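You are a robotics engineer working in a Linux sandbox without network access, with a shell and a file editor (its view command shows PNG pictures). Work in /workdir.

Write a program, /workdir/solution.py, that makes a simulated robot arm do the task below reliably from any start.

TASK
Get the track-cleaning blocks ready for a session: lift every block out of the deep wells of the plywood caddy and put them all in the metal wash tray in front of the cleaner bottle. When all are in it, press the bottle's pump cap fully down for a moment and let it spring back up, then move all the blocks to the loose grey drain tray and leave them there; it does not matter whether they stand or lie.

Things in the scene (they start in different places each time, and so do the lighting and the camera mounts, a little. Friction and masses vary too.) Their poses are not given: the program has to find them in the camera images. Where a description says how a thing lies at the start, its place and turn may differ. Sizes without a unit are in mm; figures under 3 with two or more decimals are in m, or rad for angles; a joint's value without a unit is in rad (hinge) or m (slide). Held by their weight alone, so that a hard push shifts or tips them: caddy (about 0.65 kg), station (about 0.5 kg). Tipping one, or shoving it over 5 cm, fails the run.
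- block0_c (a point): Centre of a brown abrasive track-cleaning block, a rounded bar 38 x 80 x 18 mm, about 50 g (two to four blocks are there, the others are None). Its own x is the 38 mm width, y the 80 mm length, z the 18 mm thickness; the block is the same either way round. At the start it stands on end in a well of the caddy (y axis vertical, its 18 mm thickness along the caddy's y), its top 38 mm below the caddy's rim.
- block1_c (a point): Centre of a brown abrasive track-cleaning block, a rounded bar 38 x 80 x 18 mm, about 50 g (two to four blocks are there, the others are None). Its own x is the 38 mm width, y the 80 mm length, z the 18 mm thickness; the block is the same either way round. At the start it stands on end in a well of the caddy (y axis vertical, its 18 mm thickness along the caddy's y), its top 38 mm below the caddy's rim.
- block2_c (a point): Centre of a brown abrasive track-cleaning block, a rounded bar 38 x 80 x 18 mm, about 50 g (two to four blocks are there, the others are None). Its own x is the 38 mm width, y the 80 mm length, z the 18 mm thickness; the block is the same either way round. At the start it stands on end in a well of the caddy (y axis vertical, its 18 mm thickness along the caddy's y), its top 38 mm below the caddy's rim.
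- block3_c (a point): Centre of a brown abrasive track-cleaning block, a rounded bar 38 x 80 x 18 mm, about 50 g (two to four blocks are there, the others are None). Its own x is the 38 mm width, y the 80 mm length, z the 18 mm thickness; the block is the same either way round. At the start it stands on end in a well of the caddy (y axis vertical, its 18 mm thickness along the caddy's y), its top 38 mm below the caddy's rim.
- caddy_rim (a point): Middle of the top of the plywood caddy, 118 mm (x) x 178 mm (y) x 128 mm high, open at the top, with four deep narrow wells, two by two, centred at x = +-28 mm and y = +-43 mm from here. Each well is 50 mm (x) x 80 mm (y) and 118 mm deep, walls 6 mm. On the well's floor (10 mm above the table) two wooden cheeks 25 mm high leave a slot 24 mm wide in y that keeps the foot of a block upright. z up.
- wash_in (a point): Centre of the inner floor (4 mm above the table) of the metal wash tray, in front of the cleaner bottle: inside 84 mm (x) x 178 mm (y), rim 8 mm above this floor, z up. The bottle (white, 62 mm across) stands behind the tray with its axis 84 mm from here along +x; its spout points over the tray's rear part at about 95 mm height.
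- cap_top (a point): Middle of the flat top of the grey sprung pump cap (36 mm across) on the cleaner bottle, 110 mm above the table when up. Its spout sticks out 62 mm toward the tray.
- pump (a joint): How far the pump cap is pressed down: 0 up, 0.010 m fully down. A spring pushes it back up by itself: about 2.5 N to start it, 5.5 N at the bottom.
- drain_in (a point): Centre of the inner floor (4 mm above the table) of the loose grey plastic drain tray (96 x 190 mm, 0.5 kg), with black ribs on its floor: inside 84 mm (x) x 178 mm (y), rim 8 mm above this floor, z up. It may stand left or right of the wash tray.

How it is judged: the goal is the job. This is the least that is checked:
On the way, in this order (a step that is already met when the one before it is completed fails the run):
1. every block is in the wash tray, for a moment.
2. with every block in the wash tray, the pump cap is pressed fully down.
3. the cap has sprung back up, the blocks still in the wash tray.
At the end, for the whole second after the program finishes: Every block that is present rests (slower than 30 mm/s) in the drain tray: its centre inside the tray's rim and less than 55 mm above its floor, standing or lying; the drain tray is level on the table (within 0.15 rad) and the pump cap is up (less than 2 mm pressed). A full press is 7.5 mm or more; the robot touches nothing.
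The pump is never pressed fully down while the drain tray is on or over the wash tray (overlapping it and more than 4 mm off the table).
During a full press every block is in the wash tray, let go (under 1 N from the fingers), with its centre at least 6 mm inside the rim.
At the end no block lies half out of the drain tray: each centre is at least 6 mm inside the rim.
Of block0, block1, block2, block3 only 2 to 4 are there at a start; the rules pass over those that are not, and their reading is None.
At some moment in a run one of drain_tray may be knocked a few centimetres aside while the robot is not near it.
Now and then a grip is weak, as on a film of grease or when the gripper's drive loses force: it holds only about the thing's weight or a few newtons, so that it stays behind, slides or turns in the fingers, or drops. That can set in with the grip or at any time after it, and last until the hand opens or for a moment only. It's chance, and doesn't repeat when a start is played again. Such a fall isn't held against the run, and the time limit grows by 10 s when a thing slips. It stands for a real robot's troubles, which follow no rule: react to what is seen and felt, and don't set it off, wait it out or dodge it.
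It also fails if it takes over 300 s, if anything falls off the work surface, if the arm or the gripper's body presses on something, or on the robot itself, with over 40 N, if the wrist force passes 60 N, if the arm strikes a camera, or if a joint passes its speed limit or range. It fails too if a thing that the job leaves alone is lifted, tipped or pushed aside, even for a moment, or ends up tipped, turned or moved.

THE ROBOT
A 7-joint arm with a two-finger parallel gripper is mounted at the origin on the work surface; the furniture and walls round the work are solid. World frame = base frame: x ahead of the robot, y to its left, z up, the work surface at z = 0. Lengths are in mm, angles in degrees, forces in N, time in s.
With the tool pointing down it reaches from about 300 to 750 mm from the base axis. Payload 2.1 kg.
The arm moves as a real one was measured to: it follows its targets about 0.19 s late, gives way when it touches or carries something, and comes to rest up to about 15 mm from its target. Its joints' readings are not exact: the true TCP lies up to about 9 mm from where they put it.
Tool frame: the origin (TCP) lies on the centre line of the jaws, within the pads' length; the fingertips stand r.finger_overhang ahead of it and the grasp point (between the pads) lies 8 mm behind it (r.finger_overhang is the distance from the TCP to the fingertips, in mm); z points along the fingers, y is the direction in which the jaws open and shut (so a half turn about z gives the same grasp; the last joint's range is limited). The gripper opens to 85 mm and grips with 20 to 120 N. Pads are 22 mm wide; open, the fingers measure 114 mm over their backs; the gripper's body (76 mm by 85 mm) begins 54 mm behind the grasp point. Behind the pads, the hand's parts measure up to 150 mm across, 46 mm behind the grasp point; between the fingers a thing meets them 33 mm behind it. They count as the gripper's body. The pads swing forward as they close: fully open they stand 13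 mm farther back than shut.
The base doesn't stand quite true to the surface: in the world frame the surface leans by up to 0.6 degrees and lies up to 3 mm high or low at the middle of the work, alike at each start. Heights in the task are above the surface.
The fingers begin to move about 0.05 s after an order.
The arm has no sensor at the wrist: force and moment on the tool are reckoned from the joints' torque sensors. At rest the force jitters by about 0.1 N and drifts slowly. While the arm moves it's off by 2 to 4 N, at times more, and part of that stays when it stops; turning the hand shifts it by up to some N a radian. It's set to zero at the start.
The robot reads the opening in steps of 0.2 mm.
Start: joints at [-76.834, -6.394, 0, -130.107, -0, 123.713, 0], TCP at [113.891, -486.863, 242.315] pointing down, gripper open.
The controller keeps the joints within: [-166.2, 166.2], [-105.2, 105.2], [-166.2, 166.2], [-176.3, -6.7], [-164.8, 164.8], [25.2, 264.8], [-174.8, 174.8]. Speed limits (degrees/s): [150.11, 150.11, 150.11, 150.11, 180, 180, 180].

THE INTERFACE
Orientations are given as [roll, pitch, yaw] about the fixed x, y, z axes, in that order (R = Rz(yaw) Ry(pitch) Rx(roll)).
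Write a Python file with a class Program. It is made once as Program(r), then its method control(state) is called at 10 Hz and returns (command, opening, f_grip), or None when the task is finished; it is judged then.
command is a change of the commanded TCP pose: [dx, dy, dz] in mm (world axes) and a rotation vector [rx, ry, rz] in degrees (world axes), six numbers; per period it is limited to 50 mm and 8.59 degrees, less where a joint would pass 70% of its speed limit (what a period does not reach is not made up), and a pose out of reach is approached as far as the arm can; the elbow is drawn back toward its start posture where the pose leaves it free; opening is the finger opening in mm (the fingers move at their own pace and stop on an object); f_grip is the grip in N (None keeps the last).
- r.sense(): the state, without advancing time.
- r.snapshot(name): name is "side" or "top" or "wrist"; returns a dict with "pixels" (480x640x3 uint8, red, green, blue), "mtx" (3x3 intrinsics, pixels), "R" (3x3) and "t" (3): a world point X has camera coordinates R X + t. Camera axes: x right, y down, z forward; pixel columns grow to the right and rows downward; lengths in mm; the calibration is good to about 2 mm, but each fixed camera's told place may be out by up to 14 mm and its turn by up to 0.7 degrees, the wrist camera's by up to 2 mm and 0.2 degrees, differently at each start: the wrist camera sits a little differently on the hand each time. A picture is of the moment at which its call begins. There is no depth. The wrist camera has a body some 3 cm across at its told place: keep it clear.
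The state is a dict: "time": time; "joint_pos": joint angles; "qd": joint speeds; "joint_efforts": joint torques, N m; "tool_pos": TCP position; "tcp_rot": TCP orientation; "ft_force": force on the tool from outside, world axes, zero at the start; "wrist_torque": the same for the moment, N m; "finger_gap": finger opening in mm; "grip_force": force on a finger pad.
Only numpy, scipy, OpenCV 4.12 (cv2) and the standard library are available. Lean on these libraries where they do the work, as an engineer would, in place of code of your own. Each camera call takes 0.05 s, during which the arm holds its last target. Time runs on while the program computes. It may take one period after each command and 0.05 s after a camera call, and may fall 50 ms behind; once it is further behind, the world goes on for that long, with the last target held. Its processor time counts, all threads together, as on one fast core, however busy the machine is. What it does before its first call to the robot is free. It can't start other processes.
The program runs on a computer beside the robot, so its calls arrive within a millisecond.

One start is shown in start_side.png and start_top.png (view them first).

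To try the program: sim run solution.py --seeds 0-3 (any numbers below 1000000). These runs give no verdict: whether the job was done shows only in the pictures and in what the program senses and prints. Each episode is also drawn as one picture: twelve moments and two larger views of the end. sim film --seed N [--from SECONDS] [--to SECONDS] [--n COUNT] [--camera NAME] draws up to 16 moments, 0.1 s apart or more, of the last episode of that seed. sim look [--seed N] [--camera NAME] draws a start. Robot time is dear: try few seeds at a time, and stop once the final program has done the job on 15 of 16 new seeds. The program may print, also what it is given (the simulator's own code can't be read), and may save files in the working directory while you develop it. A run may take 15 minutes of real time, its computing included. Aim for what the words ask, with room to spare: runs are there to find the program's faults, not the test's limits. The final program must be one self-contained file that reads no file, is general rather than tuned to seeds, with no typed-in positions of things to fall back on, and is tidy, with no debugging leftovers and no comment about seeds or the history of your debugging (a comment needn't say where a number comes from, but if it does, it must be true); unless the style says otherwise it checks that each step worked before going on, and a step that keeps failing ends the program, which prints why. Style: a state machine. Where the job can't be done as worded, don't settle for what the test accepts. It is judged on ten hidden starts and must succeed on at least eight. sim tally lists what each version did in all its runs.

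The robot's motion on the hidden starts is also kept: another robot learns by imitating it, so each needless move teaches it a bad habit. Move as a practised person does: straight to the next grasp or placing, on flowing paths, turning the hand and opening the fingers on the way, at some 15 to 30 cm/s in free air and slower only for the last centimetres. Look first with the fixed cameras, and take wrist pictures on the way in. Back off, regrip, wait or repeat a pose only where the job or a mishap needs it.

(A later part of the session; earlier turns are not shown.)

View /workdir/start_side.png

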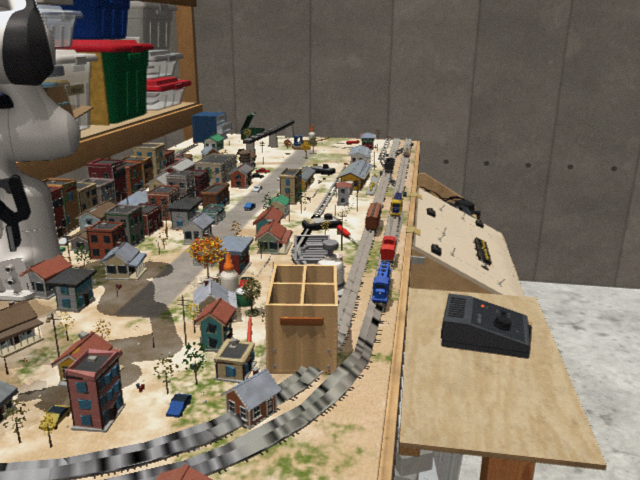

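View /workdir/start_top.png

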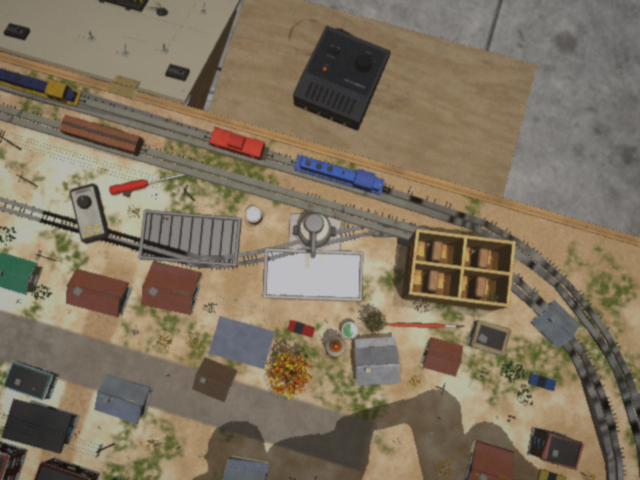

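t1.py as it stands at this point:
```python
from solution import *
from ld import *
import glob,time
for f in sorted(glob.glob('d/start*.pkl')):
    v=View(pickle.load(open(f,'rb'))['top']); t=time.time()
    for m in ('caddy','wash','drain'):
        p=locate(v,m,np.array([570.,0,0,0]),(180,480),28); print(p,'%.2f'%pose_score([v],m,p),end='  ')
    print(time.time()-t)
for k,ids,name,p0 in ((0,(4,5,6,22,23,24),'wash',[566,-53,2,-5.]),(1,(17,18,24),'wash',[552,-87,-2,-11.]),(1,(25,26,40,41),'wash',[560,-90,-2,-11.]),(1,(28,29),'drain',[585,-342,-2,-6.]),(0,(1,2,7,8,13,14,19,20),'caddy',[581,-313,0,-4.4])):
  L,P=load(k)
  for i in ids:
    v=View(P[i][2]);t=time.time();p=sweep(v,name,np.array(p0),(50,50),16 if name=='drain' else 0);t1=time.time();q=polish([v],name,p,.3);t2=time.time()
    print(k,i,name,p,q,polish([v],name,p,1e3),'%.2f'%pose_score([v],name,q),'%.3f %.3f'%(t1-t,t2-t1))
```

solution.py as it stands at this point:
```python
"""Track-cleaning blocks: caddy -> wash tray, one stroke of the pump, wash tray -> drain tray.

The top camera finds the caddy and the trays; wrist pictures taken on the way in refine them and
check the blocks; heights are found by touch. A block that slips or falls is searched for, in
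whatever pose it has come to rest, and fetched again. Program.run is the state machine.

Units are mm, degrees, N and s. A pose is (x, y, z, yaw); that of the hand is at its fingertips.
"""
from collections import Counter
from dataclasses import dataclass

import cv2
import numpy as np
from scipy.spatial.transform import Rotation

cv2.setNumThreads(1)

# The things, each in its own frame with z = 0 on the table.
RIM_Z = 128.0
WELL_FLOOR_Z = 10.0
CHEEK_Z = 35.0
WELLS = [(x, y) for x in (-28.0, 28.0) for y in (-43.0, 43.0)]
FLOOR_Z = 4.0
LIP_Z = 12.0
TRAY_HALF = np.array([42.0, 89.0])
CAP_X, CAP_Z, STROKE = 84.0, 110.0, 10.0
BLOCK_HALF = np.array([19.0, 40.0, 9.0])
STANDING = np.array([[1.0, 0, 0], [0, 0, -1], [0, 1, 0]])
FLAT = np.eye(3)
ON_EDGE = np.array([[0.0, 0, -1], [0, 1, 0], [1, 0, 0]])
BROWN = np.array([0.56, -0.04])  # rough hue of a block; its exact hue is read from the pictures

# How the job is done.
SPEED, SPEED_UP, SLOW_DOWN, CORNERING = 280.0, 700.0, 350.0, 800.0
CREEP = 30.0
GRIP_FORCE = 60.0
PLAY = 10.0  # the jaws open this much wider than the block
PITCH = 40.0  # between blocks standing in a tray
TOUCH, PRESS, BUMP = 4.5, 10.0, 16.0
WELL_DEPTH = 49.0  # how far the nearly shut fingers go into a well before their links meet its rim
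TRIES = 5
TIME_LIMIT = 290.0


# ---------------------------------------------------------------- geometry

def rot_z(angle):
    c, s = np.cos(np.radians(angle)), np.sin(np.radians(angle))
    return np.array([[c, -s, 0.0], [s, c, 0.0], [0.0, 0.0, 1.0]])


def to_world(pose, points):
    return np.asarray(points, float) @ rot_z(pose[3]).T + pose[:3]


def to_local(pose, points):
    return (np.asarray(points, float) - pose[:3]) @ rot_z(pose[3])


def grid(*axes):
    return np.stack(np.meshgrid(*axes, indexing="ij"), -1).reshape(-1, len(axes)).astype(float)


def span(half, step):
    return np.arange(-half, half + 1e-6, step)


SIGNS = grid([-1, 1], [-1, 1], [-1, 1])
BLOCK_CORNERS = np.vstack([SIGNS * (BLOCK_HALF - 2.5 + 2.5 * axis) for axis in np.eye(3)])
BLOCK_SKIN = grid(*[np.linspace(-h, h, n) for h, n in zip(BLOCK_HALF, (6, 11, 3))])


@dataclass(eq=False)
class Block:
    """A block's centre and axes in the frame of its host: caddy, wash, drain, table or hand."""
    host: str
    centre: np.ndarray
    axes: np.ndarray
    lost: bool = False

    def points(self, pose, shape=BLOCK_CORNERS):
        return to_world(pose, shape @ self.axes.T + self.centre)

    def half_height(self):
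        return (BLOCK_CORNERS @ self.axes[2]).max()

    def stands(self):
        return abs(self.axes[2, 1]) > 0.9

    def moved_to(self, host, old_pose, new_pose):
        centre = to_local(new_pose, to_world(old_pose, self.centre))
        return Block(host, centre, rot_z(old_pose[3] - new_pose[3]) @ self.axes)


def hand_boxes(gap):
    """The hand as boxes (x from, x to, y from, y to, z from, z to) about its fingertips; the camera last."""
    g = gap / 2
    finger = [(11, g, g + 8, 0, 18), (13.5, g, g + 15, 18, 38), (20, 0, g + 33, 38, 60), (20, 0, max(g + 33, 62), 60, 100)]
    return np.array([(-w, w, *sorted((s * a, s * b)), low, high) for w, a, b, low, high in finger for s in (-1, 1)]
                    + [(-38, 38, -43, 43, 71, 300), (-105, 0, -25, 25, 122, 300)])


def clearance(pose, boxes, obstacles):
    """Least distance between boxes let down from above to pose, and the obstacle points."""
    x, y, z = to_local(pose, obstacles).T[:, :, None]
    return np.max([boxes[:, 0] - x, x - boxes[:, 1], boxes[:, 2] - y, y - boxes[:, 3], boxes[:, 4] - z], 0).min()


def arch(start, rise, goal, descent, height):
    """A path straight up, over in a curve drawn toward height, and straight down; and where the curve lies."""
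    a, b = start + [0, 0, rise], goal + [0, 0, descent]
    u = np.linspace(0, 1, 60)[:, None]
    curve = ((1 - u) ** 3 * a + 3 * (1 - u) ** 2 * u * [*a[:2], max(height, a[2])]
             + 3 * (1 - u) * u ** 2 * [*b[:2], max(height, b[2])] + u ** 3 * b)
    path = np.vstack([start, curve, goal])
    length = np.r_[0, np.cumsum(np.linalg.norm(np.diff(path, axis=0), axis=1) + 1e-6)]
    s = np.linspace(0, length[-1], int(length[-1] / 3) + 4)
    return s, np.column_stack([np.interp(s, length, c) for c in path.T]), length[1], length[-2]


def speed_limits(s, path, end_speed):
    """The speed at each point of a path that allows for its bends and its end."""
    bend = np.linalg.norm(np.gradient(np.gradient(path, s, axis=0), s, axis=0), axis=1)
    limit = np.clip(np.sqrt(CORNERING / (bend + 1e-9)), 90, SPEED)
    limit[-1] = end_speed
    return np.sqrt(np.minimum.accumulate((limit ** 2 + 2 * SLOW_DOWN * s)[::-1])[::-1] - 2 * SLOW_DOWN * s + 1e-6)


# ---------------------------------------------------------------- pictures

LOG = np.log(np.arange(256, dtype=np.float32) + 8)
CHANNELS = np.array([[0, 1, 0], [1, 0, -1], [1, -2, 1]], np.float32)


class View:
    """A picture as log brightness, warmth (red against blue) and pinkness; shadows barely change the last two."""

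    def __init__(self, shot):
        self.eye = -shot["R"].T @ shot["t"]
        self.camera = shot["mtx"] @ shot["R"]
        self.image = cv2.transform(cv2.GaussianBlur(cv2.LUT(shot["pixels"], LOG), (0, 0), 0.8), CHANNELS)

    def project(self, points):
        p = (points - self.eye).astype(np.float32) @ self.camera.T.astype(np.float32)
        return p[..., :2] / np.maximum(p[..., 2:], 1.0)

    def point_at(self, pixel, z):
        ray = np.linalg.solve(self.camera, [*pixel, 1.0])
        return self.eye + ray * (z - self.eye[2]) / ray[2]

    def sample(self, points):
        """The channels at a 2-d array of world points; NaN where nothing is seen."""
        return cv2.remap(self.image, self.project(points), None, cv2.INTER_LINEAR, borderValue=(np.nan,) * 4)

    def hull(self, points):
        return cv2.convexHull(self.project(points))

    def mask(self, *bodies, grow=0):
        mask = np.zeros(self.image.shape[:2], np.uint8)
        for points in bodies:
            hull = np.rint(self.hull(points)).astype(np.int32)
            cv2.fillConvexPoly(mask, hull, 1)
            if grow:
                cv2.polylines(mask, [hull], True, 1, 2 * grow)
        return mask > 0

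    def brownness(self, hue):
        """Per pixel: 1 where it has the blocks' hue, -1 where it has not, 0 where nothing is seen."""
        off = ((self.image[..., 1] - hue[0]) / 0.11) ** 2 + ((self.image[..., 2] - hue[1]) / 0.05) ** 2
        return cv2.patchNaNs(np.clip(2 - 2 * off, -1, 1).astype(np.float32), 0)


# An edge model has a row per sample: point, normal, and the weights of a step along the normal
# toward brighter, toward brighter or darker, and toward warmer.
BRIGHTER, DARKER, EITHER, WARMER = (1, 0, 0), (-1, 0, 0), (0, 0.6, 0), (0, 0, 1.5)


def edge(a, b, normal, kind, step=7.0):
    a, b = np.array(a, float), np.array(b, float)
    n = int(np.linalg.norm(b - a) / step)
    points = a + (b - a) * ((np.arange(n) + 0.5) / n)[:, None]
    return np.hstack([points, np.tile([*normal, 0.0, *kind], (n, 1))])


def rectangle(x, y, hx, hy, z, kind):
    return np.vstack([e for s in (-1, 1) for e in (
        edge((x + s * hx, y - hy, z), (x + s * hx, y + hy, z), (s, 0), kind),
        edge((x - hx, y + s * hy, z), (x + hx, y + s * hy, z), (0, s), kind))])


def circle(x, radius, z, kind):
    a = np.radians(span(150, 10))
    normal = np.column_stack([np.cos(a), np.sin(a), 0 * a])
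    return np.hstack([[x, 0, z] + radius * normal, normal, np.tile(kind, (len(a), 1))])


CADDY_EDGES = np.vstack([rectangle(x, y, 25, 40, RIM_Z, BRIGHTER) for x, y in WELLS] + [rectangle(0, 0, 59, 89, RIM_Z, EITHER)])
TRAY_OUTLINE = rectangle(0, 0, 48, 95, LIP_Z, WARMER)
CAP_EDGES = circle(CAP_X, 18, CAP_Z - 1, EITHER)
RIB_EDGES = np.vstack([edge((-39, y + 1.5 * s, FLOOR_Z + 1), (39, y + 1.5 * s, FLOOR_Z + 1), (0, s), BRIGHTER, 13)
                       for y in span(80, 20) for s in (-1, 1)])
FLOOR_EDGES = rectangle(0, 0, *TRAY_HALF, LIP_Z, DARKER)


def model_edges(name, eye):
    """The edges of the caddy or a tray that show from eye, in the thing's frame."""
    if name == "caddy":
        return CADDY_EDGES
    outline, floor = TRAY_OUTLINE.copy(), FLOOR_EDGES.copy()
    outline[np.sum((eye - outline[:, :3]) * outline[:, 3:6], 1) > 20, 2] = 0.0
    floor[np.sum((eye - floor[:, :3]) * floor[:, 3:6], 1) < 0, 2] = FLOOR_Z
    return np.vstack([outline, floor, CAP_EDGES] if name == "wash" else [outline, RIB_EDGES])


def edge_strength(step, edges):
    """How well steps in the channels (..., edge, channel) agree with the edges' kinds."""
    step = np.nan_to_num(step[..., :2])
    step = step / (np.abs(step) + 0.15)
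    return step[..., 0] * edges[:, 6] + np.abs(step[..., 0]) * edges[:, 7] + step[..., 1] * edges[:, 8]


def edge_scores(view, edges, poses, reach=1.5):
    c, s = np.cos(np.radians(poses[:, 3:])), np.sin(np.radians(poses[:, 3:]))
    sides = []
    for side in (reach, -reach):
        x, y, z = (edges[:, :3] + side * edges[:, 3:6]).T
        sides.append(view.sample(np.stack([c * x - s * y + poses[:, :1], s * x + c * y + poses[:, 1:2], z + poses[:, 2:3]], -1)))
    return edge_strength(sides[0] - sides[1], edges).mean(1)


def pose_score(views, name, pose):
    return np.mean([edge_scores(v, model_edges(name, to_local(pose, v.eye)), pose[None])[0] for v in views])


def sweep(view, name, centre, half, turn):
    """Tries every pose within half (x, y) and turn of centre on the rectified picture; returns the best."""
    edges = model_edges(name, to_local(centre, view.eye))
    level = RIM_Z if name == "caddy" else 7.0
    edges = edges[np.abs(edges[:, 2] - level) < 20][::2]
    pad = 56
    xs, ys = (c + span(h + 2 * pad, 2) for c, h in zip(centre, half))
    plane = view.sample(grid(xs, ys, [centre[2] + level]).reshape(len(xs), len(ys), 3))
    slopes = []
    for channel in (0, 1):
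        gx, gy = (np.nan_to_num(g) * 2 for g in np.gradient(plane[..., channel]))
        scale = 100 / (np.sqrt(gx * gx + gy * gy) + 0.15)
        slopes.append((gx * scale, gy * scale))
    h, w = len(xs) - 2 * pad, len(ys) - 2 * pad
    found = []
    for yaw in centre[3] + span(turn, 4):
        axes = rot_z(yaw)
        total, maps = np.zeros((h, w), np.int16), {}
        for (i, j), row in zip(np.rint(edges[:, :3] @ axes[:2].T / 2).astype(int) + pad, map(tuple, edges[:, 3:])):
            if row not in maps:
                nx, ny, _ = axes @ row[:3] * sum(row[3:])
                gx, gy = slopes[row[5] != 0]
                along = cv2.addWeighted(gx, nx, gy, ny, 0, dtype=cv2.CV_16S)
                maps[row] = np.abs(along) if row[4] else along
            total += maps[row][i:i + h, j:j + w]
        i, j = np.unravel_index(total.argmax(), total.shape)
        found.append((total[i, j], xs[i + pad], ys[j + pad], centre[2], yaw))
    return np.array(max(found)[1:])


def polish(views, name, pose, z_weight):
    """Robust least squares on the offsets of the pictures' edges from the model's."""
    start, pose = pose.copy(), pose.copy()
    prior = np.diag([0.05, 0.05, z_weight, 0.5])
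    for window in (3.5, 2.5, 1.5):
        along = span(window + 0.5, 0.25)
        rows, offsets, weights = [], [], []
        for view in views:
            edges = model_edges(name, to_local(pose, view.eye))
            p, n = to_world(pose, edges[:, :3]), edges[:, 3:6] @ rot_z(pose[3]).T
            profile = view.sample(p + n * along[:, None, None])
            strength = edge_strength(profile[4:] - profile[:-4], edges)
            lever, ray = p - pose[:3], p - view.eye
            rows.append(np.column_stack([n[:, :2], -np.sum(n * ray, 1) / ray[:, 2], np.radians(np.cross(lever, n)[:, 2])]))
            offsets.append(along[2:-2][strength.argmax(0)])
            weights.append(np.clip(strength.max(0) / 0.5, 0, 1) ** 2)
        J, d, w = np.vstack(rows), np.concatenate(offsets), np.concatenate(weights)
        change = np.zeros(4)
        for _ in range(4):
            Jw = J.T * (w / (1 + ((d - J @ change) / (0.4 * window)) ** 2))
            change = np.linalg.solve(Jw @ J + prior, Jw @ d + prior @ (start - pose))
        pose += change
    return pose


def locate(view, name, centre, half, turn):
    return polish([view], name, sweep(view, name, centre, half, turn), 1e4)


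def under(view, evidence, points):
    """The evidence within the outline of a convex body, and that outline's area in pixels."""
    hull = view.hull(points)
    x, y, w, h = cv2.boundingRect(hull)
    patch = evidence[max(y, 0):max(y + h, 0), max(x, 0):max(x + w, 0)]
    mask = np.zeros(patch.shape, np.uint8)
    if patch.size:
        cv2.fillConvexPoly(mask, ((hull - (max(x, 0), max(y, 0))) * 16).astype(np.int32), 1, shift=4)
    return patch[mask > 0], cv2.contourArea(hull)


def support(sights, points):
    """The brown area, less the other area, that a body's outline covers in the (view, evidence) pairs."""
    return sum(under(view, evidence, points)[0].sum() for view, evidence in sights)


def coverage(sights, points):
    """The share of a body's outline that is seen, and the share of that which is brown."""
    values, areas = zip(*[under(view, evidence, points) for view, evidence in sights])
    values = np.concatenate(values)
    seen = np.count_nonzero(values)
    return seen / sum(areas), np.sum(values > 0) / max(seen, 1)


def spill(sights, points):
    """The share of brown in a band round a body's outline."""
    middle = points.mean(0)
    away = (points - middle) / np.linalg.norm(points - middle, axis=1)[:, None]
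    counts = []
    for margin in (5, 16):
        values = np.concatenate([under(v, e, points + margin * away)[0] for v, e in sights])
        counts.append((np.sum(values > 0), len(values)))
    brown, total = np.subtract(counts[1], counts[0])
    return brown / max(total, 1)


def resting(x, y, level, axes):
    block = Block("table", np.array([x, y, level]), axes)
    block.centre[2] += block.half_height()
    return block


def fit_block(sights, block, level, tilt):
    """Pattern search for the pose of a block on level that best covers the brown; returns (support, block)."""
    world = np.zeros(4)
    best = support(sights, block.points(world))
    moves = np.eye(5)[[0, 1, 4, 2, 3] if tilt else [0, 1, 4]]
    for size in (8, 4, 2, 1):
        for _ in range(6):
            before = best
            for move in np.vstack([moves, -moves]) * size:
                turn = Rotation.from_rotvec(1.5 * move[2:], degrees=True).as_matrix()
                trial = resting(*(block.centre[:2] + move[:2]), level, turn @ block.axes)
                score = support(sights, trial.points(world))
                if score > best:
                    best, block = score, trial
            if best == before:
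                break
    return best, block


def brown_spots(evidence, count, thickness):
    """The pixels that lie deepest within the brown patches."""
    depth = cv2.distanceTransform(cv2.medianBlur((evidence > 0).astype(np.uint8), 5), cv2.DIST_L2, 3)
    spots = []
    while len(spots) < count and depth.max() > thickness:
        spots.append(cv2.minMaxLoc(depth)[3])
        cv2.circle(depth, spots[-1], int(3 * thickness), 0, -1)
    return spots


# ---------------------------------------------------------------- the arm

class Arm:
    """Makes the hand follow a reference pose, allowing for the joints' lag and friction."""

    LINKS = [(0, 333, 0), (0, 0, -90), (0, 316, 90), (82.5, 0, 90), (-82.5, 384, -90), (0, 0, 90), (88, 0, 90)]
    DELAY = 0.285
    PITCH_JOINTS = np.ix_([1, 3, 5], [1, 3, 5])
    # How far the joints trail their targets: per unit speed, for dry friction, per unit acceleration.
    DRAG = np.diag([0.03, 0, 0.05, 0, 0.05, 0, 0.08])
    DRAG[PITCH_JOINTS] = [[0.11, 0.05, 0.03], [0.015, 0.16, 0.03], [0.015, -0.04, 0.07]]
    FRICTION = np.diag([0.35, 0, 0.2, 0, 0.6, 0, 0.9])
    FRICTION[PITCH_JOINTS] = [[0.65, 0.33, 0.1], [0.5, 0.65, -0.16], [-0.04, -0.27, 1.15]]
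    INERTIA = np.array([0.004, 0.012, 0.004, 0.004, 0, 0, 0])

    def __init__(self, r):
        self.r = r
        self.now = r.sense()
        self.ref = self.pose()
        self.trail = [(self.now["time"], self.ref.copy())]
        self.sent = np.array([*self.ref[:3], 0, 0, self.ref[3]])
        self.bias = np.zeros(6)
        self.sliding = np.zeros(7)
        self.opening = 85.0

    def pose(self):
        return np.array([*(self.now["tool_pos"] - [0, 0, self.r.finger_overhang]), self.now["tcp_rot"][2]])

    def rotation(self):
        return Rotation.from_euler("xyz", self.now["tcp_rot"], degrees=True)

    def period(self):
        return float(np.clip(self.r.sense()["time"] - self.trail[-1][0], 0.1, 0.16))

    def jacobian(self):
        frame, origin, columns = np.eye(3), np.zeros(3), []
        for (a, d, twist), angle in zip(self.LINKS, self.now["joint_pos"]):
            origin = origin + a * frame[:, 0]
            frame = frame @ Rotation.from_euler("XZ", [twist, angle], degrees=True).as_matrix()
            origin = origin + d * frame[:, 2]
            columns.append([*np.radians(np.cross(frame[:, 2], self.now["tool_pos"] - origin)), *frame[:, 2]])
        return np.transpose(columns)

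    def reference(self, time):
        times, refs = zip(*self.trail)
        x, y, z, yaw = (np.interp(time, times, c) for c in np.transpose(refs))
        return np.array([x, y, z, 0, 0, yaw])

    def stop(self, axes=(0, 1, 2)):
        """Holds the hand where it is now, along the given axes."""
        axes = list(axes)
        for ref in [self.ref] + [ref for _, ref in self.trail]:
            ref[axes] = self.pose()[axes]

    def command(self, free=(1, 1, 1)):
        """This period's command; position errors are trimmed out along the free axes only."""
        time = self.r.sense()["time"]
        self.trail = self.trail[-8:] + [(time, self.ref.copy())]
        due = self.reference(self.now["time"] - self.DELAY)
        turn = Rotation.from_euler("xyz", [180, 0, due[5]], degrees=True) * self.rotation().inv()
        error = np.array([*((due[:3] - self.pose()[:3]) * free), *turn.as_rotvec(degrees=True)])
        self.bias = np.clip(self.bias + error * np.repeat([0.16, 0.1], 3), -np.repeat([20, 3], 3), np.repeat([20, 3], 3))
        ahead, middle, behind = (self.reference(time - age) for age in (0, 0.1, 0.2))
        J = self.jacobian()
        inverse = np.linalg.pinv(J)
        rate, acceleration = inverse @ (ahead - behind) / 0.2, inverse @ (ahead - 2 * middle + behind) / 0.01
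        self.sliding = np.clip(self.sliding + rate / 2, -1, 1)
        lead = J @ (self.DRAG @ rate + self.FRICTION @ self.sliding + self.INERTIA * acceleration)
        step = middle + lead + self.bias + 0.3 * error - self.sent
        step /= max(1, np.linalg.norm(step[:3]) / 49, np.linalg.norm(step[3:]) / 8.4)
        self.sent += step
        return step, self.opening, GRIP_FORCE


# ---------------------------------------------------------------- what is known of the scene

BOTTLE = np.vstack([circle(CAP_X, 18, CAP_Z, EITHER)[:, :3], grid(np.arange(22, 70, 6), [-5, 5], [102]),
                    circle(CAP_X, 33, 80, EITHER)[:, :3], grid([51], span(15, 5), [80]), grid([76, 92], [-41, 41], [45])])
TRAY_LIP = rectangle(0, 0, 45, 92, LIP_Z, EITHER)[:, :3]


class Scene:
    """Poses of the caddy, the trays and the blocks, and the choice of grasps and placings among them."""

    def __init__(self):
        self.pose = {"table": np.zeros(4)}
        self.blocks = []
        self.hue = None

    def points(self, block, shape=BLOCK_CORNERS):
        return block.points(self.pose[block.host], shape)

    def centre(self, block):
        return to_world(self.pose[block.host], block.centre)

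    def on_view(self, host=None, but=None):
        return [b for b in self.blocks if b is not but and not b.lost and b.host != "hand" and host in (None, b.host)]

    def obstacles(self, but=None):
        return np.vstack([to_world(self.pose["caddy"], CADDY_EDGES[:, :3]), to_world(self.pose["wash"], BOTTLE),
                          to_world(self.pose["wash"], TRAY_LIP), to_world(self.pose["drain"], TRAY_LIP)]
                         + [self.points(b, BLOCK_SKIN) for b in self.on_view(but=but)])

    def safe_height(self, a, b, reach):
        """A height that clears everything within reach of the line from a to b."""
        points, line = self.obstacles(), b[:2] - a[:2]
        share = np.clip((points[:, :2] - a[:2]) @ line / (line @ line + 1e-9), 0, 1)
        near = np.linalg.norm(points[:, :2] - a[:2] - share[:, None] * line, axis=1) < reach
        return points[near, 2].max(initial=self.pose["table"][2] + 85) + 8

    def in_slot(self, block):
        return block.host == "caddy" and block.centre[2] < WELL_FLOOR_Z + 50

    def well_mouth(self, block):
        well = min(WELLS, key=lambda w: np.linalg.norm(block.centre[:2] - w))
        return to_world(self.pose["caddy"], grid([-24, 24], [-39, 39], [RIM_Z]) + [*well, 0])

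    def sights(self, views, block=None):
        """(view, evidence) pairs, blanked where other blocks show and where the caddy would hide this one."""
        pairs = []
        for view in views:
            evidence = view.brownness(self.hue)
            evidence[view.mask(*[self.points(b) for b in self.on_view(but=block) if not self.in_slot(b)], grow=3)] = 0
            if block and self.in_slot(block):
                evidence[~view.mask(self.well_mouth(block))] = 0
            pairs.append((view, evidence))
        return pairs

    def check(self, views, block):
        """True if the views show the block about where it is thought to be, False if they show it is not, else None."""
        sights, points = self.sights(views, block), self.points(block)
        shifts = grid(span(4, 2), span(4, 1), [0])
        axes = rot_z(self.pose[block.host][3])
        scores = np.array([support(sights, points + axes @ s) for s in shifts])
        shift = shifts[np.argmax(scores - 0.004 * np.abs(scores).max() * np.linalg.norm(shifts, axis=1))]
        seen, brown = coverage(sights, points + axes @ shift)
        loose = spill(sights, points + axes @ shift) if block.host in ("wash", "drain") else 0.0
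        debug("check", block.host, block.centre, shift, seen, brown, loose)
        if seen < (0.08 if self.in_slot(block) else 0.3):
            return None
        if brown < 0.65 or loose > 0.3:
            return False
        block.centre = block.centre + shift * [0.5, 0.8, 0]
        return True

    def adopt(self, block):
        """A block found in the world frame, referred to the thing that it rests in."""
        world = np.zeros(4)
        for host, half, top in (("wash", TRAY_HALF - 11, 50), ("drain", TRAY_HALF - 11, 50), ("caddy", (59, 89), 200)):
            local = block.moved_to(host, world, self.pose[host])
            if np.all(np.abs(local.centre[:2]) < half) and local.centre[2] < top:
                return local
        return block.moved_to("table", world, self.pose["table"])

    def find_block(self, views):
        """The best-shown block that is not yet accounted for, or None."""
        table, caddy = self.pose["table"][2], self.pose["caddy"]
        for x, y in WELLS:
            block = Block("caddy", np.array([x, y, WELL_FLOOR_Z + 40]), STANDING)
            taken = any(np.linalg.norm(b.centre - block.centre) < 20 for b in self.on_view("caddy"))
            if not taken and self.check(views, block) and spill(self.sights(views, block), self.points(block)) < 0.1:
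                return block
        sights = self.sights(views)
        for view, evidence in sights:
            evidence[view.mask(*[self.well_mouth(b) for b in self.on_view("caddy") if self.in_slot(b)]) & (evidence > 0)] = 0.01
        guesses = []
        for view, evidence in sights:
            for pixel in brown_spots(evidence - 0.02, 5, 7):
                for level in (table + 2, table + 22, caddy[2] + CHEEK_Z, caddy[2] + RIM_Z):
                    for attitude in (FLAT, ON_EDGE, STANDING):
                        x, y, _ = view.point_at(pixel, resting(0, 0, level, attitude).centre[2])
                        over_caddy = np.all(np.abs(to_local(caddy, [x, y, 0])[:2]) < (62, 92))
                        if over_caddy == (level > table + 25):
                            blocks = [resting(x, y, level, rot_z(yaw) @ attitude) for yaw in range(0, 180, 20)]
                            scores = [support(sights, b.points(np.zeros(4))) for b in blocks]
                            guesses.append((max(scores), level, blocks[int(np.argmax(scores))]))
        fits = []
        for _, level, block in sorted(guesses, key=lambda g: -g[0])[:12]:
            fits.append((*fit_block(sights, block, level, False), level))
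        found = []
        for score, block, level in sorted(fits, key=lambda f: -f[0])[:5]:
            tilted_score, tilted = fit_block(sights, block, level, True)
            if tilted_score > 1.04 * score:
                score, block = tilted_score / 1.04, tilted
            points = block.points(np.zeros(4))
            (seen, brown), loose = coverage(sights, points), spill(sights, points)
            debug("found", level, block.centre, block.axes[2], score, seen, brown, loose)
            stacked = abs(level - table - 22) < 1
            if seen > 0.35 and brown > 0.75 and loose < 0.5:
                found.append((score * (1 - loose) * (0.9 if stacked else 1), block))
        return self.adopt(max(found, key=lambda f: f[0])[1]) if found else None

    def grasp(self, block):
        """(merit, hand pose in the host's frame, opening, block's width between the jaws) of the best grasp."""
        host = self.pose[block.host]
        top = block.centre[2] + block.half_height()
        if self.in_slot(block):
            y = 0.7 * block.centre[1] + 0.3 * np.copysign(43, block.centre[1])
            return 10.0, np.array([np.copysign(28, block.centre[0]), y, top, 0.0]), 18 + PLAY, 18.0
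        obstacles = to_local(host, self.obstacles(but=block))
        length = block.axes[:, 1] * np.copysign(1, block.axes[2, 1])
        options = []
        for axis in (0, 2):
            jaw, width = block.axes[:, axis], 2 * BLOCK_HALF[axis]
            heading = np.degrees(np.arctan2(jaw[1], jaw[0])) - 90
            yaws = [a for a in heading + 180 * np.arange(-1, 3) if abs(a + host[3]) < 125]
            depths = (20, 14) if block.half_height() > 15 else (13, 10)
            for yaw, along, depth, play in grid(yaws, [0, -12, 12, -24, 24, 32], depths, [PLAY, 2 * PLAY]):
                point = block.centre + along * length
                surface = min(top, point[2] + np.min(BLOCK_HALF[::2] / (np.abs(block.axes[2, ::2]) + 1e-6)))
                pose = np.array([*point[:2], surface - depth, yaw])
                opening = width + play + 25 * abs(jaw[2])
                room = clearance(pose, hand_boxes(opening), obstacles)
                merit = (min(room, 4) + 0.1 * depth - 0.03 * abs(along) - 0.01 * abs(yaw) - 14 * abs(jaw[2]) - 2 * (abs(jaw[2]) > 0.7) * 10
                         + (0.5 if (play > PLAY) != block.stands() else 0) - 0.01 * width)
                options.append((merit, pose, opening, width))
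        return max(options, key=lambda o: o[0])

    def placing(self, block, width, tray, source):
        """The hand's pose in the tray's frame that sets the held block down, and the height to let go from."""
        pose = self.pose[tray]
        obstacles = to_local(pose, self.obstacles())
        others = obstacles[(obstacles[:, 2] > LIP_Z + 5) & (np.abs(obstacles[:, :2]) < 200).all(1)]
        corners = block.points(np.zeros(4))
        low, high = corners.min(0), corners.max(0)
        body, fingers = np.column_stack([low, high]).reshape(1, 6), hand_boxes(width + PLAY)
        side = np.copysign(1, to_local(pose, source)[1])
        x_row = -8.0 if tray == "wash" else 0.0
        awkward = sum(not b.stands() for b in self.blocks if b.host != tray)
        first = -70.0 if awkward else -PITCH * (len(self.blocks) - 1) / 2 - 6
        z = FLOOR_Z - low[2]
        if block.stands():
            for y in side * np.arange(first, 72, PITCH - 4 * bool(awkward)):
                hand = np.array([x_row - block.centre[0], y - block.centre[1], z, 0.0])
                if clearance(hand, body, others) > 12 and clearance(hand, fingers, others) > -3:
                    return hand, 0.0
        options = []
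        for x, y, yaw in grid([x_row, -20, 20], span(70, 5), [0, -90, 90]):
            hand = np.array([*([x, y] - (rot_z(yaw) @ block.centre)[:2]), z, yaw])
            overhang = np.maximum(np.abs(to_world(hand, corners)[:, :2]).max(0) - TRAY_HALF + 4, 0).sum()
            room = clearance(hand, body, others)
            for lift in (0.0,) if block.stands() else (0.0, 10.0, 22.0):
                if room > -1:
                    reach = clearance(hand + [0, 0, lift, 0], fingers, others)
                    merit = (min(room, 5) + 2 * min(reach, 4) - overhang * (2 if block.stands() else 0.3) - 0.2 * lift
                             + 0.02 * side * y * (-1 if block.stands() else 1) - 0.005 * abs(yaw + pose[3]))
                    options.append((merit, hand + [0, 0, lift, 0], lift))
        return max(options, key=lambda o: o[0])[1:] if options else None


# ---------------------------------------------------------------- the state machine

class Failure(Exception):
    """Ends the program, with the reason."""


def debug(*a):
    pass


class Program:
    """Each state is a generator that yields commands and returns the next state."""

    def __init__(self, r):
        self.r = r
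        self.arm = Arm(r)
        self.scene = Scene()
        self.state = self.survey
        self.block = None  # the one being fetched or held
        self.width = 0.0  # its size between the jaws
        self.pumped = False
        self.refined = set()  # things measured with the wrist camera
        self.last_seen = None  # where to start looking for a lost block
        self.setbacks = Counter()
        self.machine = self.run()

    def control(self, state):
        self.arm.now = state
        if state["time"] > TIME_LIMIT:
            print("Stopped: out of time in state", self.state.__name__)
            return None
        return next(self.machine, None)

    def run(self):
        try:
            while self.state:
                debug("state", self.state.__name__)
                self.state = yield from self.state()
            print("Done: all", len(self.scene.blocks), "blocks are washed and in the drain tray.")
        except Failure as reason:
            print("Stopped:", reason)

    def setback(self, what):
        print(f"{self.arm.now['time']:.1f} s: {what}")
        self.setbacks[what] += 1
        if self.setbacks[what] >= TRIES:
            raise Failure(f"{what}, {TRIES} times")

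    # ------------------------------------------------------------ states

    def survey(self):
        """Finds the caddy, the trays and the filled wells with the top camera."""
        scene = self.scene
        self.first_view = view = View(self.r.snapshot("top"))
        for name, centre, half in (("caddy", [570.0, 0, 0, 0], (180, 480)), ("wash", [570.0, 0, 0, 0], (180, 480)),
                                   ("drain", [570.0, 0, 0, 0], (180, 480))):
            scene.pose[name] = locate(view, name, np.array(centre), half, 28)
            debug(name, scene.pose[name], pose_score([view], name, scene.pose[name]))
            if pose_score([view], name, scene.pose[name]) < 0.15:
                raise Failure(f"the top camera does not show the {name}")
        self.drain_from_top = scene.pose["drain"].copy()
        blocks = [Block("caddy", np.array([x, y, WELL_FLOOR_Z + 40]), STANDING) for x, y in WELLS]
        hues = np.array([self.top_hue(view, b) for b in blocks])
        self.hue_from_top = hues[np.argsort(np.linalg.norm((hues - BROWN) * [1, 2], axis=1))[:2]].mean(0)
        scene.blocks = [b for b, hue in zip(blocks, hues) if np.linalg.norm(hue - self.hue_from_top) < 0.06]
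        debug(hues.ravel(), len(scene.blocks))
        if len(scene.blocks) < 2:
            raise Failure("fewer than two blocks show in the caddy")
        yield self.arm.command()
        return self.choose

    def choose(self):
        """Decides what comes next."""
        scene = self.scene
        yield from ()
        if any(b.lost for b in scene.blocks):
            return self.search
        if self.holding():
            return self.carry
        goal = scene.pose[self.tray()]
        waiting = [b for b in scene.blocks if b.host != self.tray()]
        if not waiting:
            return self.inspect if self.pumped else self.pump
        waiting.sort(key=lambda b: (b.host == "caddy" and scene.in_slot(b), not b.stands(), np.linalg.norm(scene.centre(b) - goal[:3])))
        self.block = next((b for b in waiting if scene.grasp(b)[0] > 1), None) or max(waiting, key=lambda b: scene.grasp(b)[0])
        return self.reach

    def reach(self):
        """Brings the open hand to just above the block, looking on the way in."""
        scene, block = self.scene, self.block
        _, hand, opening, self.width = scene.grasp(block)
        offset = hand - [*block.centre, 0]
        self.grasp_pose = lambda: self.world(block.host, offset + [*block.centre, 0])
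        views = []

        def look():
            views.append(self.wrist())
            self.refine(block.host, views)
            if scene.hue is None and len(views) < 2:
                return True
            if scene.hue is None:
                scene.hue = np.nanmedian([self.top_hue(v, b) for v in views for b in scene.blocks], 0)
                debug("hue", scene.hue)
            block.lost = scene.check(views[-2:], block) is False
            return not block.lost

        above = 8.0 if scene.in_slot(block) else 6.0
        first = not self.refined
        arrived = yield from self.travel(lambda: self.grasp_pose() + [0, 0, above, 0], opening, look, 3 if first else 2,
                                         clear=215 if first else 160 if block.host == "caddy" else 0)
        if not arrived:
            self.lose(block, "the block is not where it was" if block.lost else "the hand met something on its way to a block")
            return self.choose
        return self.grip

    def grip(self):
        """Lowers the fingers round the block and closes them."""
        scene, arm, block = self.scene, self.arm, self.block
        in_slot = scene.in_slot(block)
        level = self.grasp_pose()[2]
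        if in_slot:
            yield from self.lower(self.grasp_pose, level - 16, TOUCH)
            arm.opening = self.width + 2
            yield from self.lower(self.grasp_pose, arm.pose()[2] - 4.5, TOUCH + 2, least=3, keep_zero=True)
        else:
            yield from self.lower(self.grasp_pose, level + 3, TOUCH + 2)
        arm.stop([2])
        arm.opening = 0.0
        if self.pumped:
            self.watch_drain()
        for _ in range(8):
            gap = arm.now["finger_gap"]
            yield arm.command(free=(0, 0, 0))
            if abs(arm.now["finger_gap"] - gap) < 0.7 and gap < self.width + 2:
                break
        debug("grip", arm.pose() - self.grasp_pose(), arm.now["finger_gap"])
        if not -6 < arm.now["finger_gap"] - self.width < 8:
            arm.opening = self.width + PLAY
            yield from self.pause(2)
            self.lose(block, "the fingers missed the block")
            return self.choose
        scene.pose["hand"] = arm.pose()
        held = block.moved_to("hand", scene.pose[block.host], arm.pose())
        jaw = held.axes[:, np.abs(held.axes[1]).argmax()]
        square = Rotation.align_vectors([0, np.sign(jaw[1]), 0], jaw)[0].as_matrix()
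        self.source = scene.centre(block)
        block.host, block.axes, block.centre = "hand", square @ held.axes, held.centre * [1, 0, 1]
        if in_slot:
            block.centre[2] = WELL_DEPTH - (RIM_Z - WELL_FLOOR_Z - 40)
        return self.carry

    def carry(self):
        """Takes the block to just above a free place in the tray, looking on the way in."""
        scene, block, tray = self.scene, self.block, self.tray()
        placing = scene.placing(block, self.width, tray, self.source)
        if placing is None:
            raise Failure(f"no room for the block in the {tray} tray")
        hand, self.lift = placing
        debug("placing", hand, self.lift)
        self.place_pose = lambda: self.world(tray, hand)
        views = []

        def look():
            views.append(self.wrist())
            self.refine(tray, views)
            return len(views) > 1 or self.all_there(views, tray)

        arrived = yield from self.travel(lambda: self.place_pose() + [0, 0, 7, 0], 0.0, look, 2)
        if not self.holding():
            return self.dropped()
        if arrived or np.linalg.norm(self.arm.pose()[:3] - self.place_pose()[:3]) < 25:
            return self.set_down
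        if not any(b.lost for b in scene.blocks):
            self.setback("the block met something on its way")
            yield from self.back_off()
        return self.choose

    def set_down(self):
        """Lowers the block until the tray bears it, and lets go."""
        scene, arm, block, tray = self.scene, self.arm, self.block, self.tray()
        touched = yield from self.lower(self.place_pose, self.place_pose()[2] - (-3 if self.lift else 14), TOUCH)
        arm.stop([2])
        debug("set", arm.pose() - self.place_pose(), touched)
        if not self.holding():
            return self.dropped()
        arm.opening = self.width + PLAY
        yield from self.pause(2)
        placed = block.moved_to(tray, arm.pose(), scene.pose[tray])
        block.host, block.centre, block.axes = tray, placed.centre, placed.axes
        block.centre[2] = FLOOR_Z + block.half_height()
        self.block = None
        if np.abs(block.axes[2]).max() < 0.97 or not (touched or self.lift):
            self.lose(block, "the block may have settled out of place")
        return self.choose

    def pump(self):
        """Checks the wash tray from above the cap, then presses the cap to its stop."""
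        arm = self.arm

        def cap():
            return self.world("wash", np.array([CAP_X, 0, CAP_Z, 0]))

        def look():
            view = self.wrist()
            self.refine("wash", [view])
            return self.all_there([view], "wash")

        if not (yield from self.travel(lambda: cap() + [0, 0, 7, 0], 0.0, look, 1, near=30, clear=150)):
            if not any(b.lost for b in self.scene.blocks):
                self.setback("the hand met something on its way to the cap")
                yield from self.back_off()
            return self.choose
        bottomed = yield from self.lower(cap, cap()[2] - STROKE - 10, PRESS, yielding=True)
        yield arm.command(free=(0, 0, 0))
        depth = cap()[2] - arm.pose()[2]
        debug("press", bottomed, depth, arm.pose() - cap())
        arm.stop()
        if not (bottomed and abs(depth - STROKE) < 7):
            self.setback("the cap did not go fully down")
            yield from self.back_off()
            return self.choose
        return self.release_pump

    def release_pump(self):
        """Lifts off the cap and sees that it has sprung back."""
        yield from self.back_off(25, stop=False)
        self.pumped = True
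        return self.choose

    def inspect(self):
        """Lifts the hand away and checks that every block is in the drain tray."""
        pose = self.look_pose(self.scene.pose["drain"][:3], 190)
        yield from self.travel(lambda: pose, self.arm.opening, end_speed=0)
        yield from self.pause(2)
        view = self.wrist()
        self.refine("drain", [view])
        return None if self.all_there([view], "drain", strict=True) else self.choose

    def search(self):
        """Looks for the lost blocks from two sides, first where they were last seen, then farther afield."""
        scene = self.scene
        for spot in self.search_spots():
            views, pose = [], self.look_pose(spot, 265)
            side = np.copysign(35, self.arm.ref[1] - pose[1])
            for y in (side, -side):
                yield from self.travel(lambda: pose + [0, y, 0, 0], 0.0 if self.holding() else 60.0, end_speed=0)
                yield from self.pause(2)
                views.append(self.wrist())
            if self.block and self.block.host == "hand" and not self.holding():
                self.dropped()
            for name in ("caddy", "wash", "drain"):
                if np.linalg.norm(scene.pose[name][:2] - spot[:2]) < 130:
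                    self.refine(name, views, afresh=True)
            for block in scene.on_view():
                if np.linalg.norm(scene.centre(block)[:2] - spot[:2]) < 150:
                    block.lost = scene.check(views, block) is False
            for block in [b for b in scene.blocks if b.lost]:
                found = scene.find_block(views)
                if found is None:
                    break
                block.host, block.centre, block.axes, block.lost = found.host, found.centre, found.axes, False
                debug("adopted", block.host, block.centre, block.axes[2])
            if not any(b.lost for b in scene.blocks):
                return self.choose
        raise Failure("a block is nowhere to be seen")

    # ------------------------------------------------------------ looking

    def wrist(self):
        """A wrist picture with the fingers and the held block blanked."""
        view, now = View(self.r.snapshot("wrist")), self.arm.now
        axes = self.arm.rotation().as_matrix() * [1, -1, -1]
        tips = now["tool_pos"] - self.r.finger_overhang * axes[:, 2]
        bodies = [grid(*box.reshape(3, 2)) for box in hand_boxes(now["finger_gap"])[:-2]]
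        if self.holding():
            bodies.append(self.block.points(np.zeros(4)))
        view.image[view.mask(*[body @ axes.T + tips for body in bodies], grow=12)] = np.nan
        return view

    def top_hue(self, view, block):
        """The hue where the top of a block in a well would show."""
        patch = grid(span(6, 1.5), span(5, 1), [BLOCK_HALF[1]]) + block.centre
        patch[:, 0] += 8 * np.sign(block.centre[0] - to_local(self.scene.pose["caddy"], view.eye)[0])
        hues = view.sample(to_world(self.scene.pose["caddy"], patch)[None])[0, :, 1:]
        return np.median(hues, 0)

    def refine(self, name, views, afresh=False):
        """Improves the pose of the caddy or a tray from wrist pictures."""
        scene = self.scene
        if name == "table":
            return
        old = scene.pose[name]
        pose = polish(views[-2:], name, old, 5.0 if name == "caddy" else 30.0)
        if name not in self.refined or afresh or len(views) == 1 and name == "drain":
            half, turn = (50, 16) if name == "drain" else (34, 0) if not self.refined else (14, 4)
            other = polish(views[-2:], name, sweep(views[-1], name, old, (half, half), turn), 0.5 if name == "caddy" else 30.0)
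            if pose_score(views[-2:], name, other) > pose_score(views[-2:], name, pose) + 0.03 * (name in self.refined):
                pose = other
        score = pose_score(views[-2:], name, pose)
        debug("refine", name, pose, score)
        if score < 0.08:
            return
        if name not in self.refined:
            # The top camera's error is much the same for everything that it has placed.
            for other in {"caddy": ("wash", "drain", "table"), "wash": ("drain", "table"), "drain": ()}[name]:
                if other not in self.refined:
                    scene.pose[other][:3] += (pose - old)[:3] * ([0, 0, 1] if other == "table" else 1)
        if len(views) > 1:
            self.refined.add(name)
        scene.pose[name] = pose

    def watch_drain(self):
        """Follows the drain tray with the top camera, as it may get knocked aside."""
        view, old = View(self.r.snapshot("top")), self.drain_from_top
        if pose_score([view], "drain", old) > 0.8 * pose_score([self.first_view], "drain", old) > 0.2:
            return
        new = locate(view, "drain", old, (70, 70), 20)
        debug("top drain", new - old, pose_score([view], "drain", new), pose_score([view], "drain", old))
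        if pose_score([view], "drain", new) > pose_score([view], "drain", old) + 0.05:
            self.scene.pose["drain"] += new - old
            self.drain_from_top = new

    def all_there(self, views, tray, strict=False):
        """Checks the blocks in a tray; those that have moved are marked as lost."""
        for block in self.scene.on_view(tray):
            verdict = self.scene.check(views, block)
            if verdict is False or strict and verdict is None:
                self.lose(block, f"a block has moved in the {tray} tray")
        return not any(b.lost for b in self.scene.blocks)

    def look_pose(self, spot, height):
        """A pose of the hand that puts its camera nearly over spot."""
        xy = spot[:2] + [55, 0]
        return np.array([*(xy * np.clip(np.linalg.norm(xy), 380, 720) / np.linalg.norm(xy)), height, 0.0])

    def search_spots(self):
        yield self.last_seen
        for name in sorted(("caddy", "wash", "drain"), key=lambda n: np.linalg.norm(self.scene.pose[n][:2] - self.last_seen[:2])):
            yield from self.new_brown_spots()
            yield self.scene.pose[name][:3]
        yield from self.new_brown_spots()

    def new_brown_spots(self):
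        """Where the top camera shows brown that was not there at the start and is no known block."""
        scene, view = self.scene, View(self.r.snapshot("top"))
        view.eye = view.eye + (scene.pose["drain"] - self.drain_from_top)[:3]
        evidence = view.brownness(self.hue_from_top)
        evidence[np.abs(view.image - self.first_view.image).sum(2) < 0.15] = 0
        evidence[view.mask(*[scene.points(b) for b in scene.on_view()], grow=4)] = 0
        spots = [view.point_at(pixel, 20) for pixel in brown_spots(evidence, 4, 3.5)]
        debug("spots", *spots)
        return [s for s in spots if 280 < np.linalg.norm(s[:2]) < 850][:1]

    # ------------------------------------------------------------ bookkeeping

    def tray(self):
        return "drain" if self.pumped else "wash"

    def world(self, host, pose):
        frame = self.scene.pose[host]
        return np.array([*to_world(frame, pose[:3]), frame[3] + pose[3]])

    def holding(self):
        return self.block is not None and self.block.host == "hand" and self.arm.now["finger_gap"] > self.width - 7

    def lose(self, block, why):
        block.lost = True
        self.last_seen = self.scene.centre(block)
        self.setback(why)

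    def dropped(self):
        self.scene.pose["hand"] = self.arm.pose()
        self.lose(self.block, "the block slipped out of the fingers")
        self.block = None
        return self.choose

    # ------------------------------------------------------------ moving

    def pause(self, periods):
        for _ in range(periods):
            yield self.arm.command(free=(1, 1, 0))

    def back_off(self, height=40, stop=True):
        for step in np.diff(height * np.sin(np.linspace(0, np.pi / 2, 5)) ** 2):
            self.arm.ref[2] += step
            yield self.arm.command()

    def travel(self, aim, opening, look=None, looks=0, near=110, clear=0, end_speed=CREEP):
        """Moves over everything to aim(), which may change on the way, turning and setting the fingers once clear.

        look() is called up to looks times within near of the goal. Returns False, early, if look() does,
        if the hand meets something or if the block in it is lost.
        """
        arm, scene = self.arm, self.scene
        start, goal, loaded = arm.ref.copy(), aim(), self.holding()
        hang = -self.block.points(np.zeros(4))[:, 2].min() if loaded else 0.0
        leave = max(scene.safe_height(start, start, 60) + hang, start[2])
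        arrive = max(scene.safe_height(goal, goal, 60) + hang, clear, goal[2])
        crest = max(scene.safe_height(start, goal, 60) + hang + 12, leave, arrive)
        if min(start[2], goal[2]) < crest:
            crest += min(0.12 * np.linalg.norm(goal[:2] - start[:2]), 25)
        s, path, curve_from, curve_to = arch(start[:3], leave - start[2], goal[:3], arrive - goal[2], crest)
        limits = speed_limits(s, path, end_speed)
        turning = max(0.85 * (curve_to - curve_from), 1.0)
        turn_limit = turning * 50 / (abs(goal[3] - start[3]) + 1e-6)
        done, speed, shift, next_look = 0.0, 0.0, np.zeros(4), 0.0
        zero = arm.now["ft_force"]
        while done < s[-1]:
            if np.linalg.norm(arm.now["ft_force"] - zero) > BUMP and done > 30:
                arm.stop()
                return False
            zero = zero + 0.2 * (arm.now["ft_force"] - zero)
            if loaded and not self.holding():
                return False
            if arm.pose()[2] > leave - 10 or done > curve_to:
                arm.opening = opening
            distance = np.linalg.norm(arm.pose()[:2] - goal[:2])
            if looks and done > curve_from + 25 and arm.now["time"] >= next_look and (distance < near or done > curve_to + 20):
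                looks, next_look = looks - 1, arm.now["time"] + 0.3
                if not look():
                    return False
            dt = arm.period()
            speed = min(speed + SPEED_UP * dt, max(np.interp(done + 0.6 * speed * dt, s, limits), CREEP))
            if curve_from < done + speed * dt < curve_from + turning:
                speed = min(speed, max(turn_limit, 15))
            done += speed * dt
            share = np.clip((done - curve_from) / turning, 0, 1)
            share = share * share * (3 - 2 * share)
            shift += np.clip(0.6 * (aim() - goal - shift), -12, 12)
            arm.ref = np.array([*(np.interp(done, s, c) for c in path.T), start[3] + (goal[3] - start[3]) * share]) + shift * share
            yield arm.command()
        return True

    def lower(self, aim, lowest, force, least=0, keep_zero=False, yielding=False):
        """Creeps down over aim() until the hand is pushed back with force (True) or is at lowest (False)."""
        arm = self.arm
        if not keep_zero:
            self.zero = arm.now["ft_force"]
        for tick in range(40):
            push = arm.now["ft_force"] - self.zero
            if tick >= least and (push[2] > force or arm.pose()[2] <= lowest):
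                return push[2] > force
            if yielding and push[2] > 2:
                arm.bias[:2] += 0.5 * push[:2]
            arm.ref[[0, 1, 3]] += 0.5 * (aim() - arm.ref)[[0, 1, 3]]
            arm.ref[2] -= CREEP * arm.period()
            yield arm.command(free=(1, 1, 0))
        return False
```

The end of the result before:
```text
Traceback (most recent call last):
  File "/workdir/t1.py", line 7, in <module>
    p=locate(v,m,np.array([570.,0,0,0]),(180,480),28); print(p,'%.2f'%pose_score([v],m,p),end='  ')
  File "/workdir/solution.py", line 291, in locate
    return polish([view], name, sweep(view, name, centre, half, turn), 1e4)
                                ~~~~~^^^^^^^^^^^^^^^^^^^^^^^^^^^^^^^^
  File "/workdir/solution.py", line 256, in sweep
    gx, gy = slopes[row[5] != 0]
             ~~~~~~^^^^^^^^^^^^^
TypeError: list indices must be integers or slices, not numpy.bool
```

```bash
cd /workdir; sed -i 's/slopes\[row\[5\] != 0\]/slopes[1 if row[5] else 0]/' solution.py; export OMP_NUM_THREADS=1 OPENBLAS_NUM_THREADS=1; python3 t1.py
```

```text
[659.8 170.8  -0.  -14.6] 0.56  [558.5 -81.5  -0.    7.8] 0.52  [ 579.8 -348.8   -0.     7.6] 0.55  0.6183862686157227
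[ 573.3 -338.6    0.     1.6] 0.44  [540.4 -65.    0.   -1.3] 0.52  [686.2 183.8  -0.  -11.7] 0.60  0.5697920322418213
[654.9 180.1   0.   -7.2] 0.59  [561.7 -43.2   0.   -1.6] 0.46  [ 610.2 -375.2    0.   -15.2] 0.47  0.6331651210784912
[ 566.8 -308.    -0.     7.9] 0.58  [543.1  -9.6  -0.   -3.9] 0.48  [626.7 207.6  -0.   -3.6] 0.53  0.49386024475097656
[ 565.  -331.5   -0.    -2.8] 0.57  [574.1 -61.4  -0.   -2. ] 0.34  [656.1 192.2  -0.  -16.7] 0.36  0.5248241424560547
[650.3 122.7  -0.  -10.7] 0.49  [546.9 -81.6  -0.  -11. ] 0.40  [ 588.4 -342.2    0.    -5.4] 0.51  0.6072347164154053
[640.7 180.8  -0.   -7.9] 0.58  [552.3 -40.8  -0.   -2.2] 0.38  [ 575.  -307.    -0.   -12.1] 0.53  0.5611183643341064
[ 580.8 -313.2   -0.    -4.3] 0.58  [571.2 -39.4  -0.   -5.2] 0.46  [662.  207.   -0.   11.4] 0.56  0.5697991847991943
0 4 wash [564. -55.   2.  -5.] [567.4 -50.9  -2.6  -5.4] [566.  -57.4   2.   -5. ] 0.43 0.009 0.007
0 5 wash [566. -53.   2.  -5.] [568.9 -50.1  -2.9  -5.2] [567.7 -53.6   2.   -5.4] 0.52 0.010 0.007
0 6 wash [566. -51.   2.  -5.] [569.3 -48.1  -2.6  -5.1] [567.8 -51.1   2.   -5.1] 0.44 0.008 0.006
0 22 wash [570. -51.   2.  -5.] [570.2 -51.1  -2.4  -5.3] [569.7 -50.4   2.   -5.5] 0.56 0.008 0.005
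0 23 wash [570. -51.   2.  -5.] [571.4 -49.7  -0.4  -5.2] [570.9 -49.9   2.   -5.3] 0.51 0.008 0.006
0 24 wash [570. -47.   2.  -5.] [571.4 -47.5   0.1  -5.1] [570.8 -47.5   2.   -5.1] 0.41 0.008 0.006
1 17 wash [552. -87.  -2. -11.] [551.5 -87.    0.7 -11. ] [551.9 -86.8  -2.  -10.8] 0.51 0.010 0.009
1 18 wash [552. -85.  -2. -11.] [550.9 -84.9  -0.1 -10.8] [551.3 -84.7  -2.  -10.8] 0.49 0.009 0.006
1 24 wash [552. -85.  -2. -11.] [551.5 -84.3   1.  -10.7] [552.2 -84.2  -2.  -10.7] 0.45 0.008 0.006
1 25 wash [558. -94.  -2. -11.] [560.9 -93.3  -1.4 -13.3] [560.9 -93.4  -2.  -13.3] 0.63 0.009 0.006
1 26 wash [558. -92.  -2. -11.] [560.5 -91.9  -2.1 -13. ] [560.4 -91.9  -2.  -13. ] 0.50 0.008 0.008
1 40 wash [560. -92.  -2. -11.] [561.  -93.3  -1.5 -13.1] [561.1 -93.4  -2.  -13.1] 0.62 0.010 0.009
1 41 wash [562. -92.  -2. -11.] [562.2 -92.    0.7 -13. ] [562.7 -92.3  -2.  -12.9] 0.58 0.009 0.006
1 28 drain [ 587. -306.   -2.   -6.] [ 586.9 -305.4    0.1   -5.5] [ 587.4 -305.4   -2.    -5.4] 0.75 0.026 0.006
1 29 drain [ 585. -306.   -2.   -6.] [ 585.4 -304.7   -2.5   -5.5] [ 585.3 -304.8   -2.    -5.6] 0.79 0.024 0.006
0 1 caddy [ 573.  -323.     0.    -4.4] [ 574.2 -322.9   -1.7   -3.9] [ 573.2 -323.1   -0.    -3.9] 0.45 0.014 0.007
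0 2 caddy [ 573.  -323.     0.    -4.4] [ 574.5 -323.    -1.2   -3.9] [ 573.8 -323.2   -0.    -4.1] 0.37 0.009 0.008
0 7 caddy [ 579.  -323.     0.    -4.4] [ 577.1 -321.2    3.1   -4.4] [ 578.5 -323.5    0.    -4.4] 0.31 0.011 0.006
0 8 caddy [ 577.  -323.     0.    -4.4] [ 575.6 -322.     2.4   -3.9] [ 576.9 -322.5    0.    -4. ] 0.44 0.011 0.004
0 13 caddy [ 577.  -325.     0.    -4.4] [ 575.4 -323.2    2.5   -4.2] [ 576.4 -323.3    0.    -4.3] 0.51 0.011 0.007
0 14 caddy [ 575.  -323.     0.    -4.4] [ 574.3 -323.6   -0.1   -4.2] [ 574.3 -323.6   -0.    -4.2] 0.46 0.010 0.008
0 19 caddy [ 579.  -323.     0.    -4.4] [ 576.9 -322.4    2.8   -4.5] [ 577.9 -324.     0.    -4.4] 0.38 0.011 0.008
0 20 caddy [ 575.  -323.     0.    -4.4] [ 575.7 -322.7    1.6   -4.1] [ 576.2 -323.     0.    -4.2] 0.40 0.009 0.006
```

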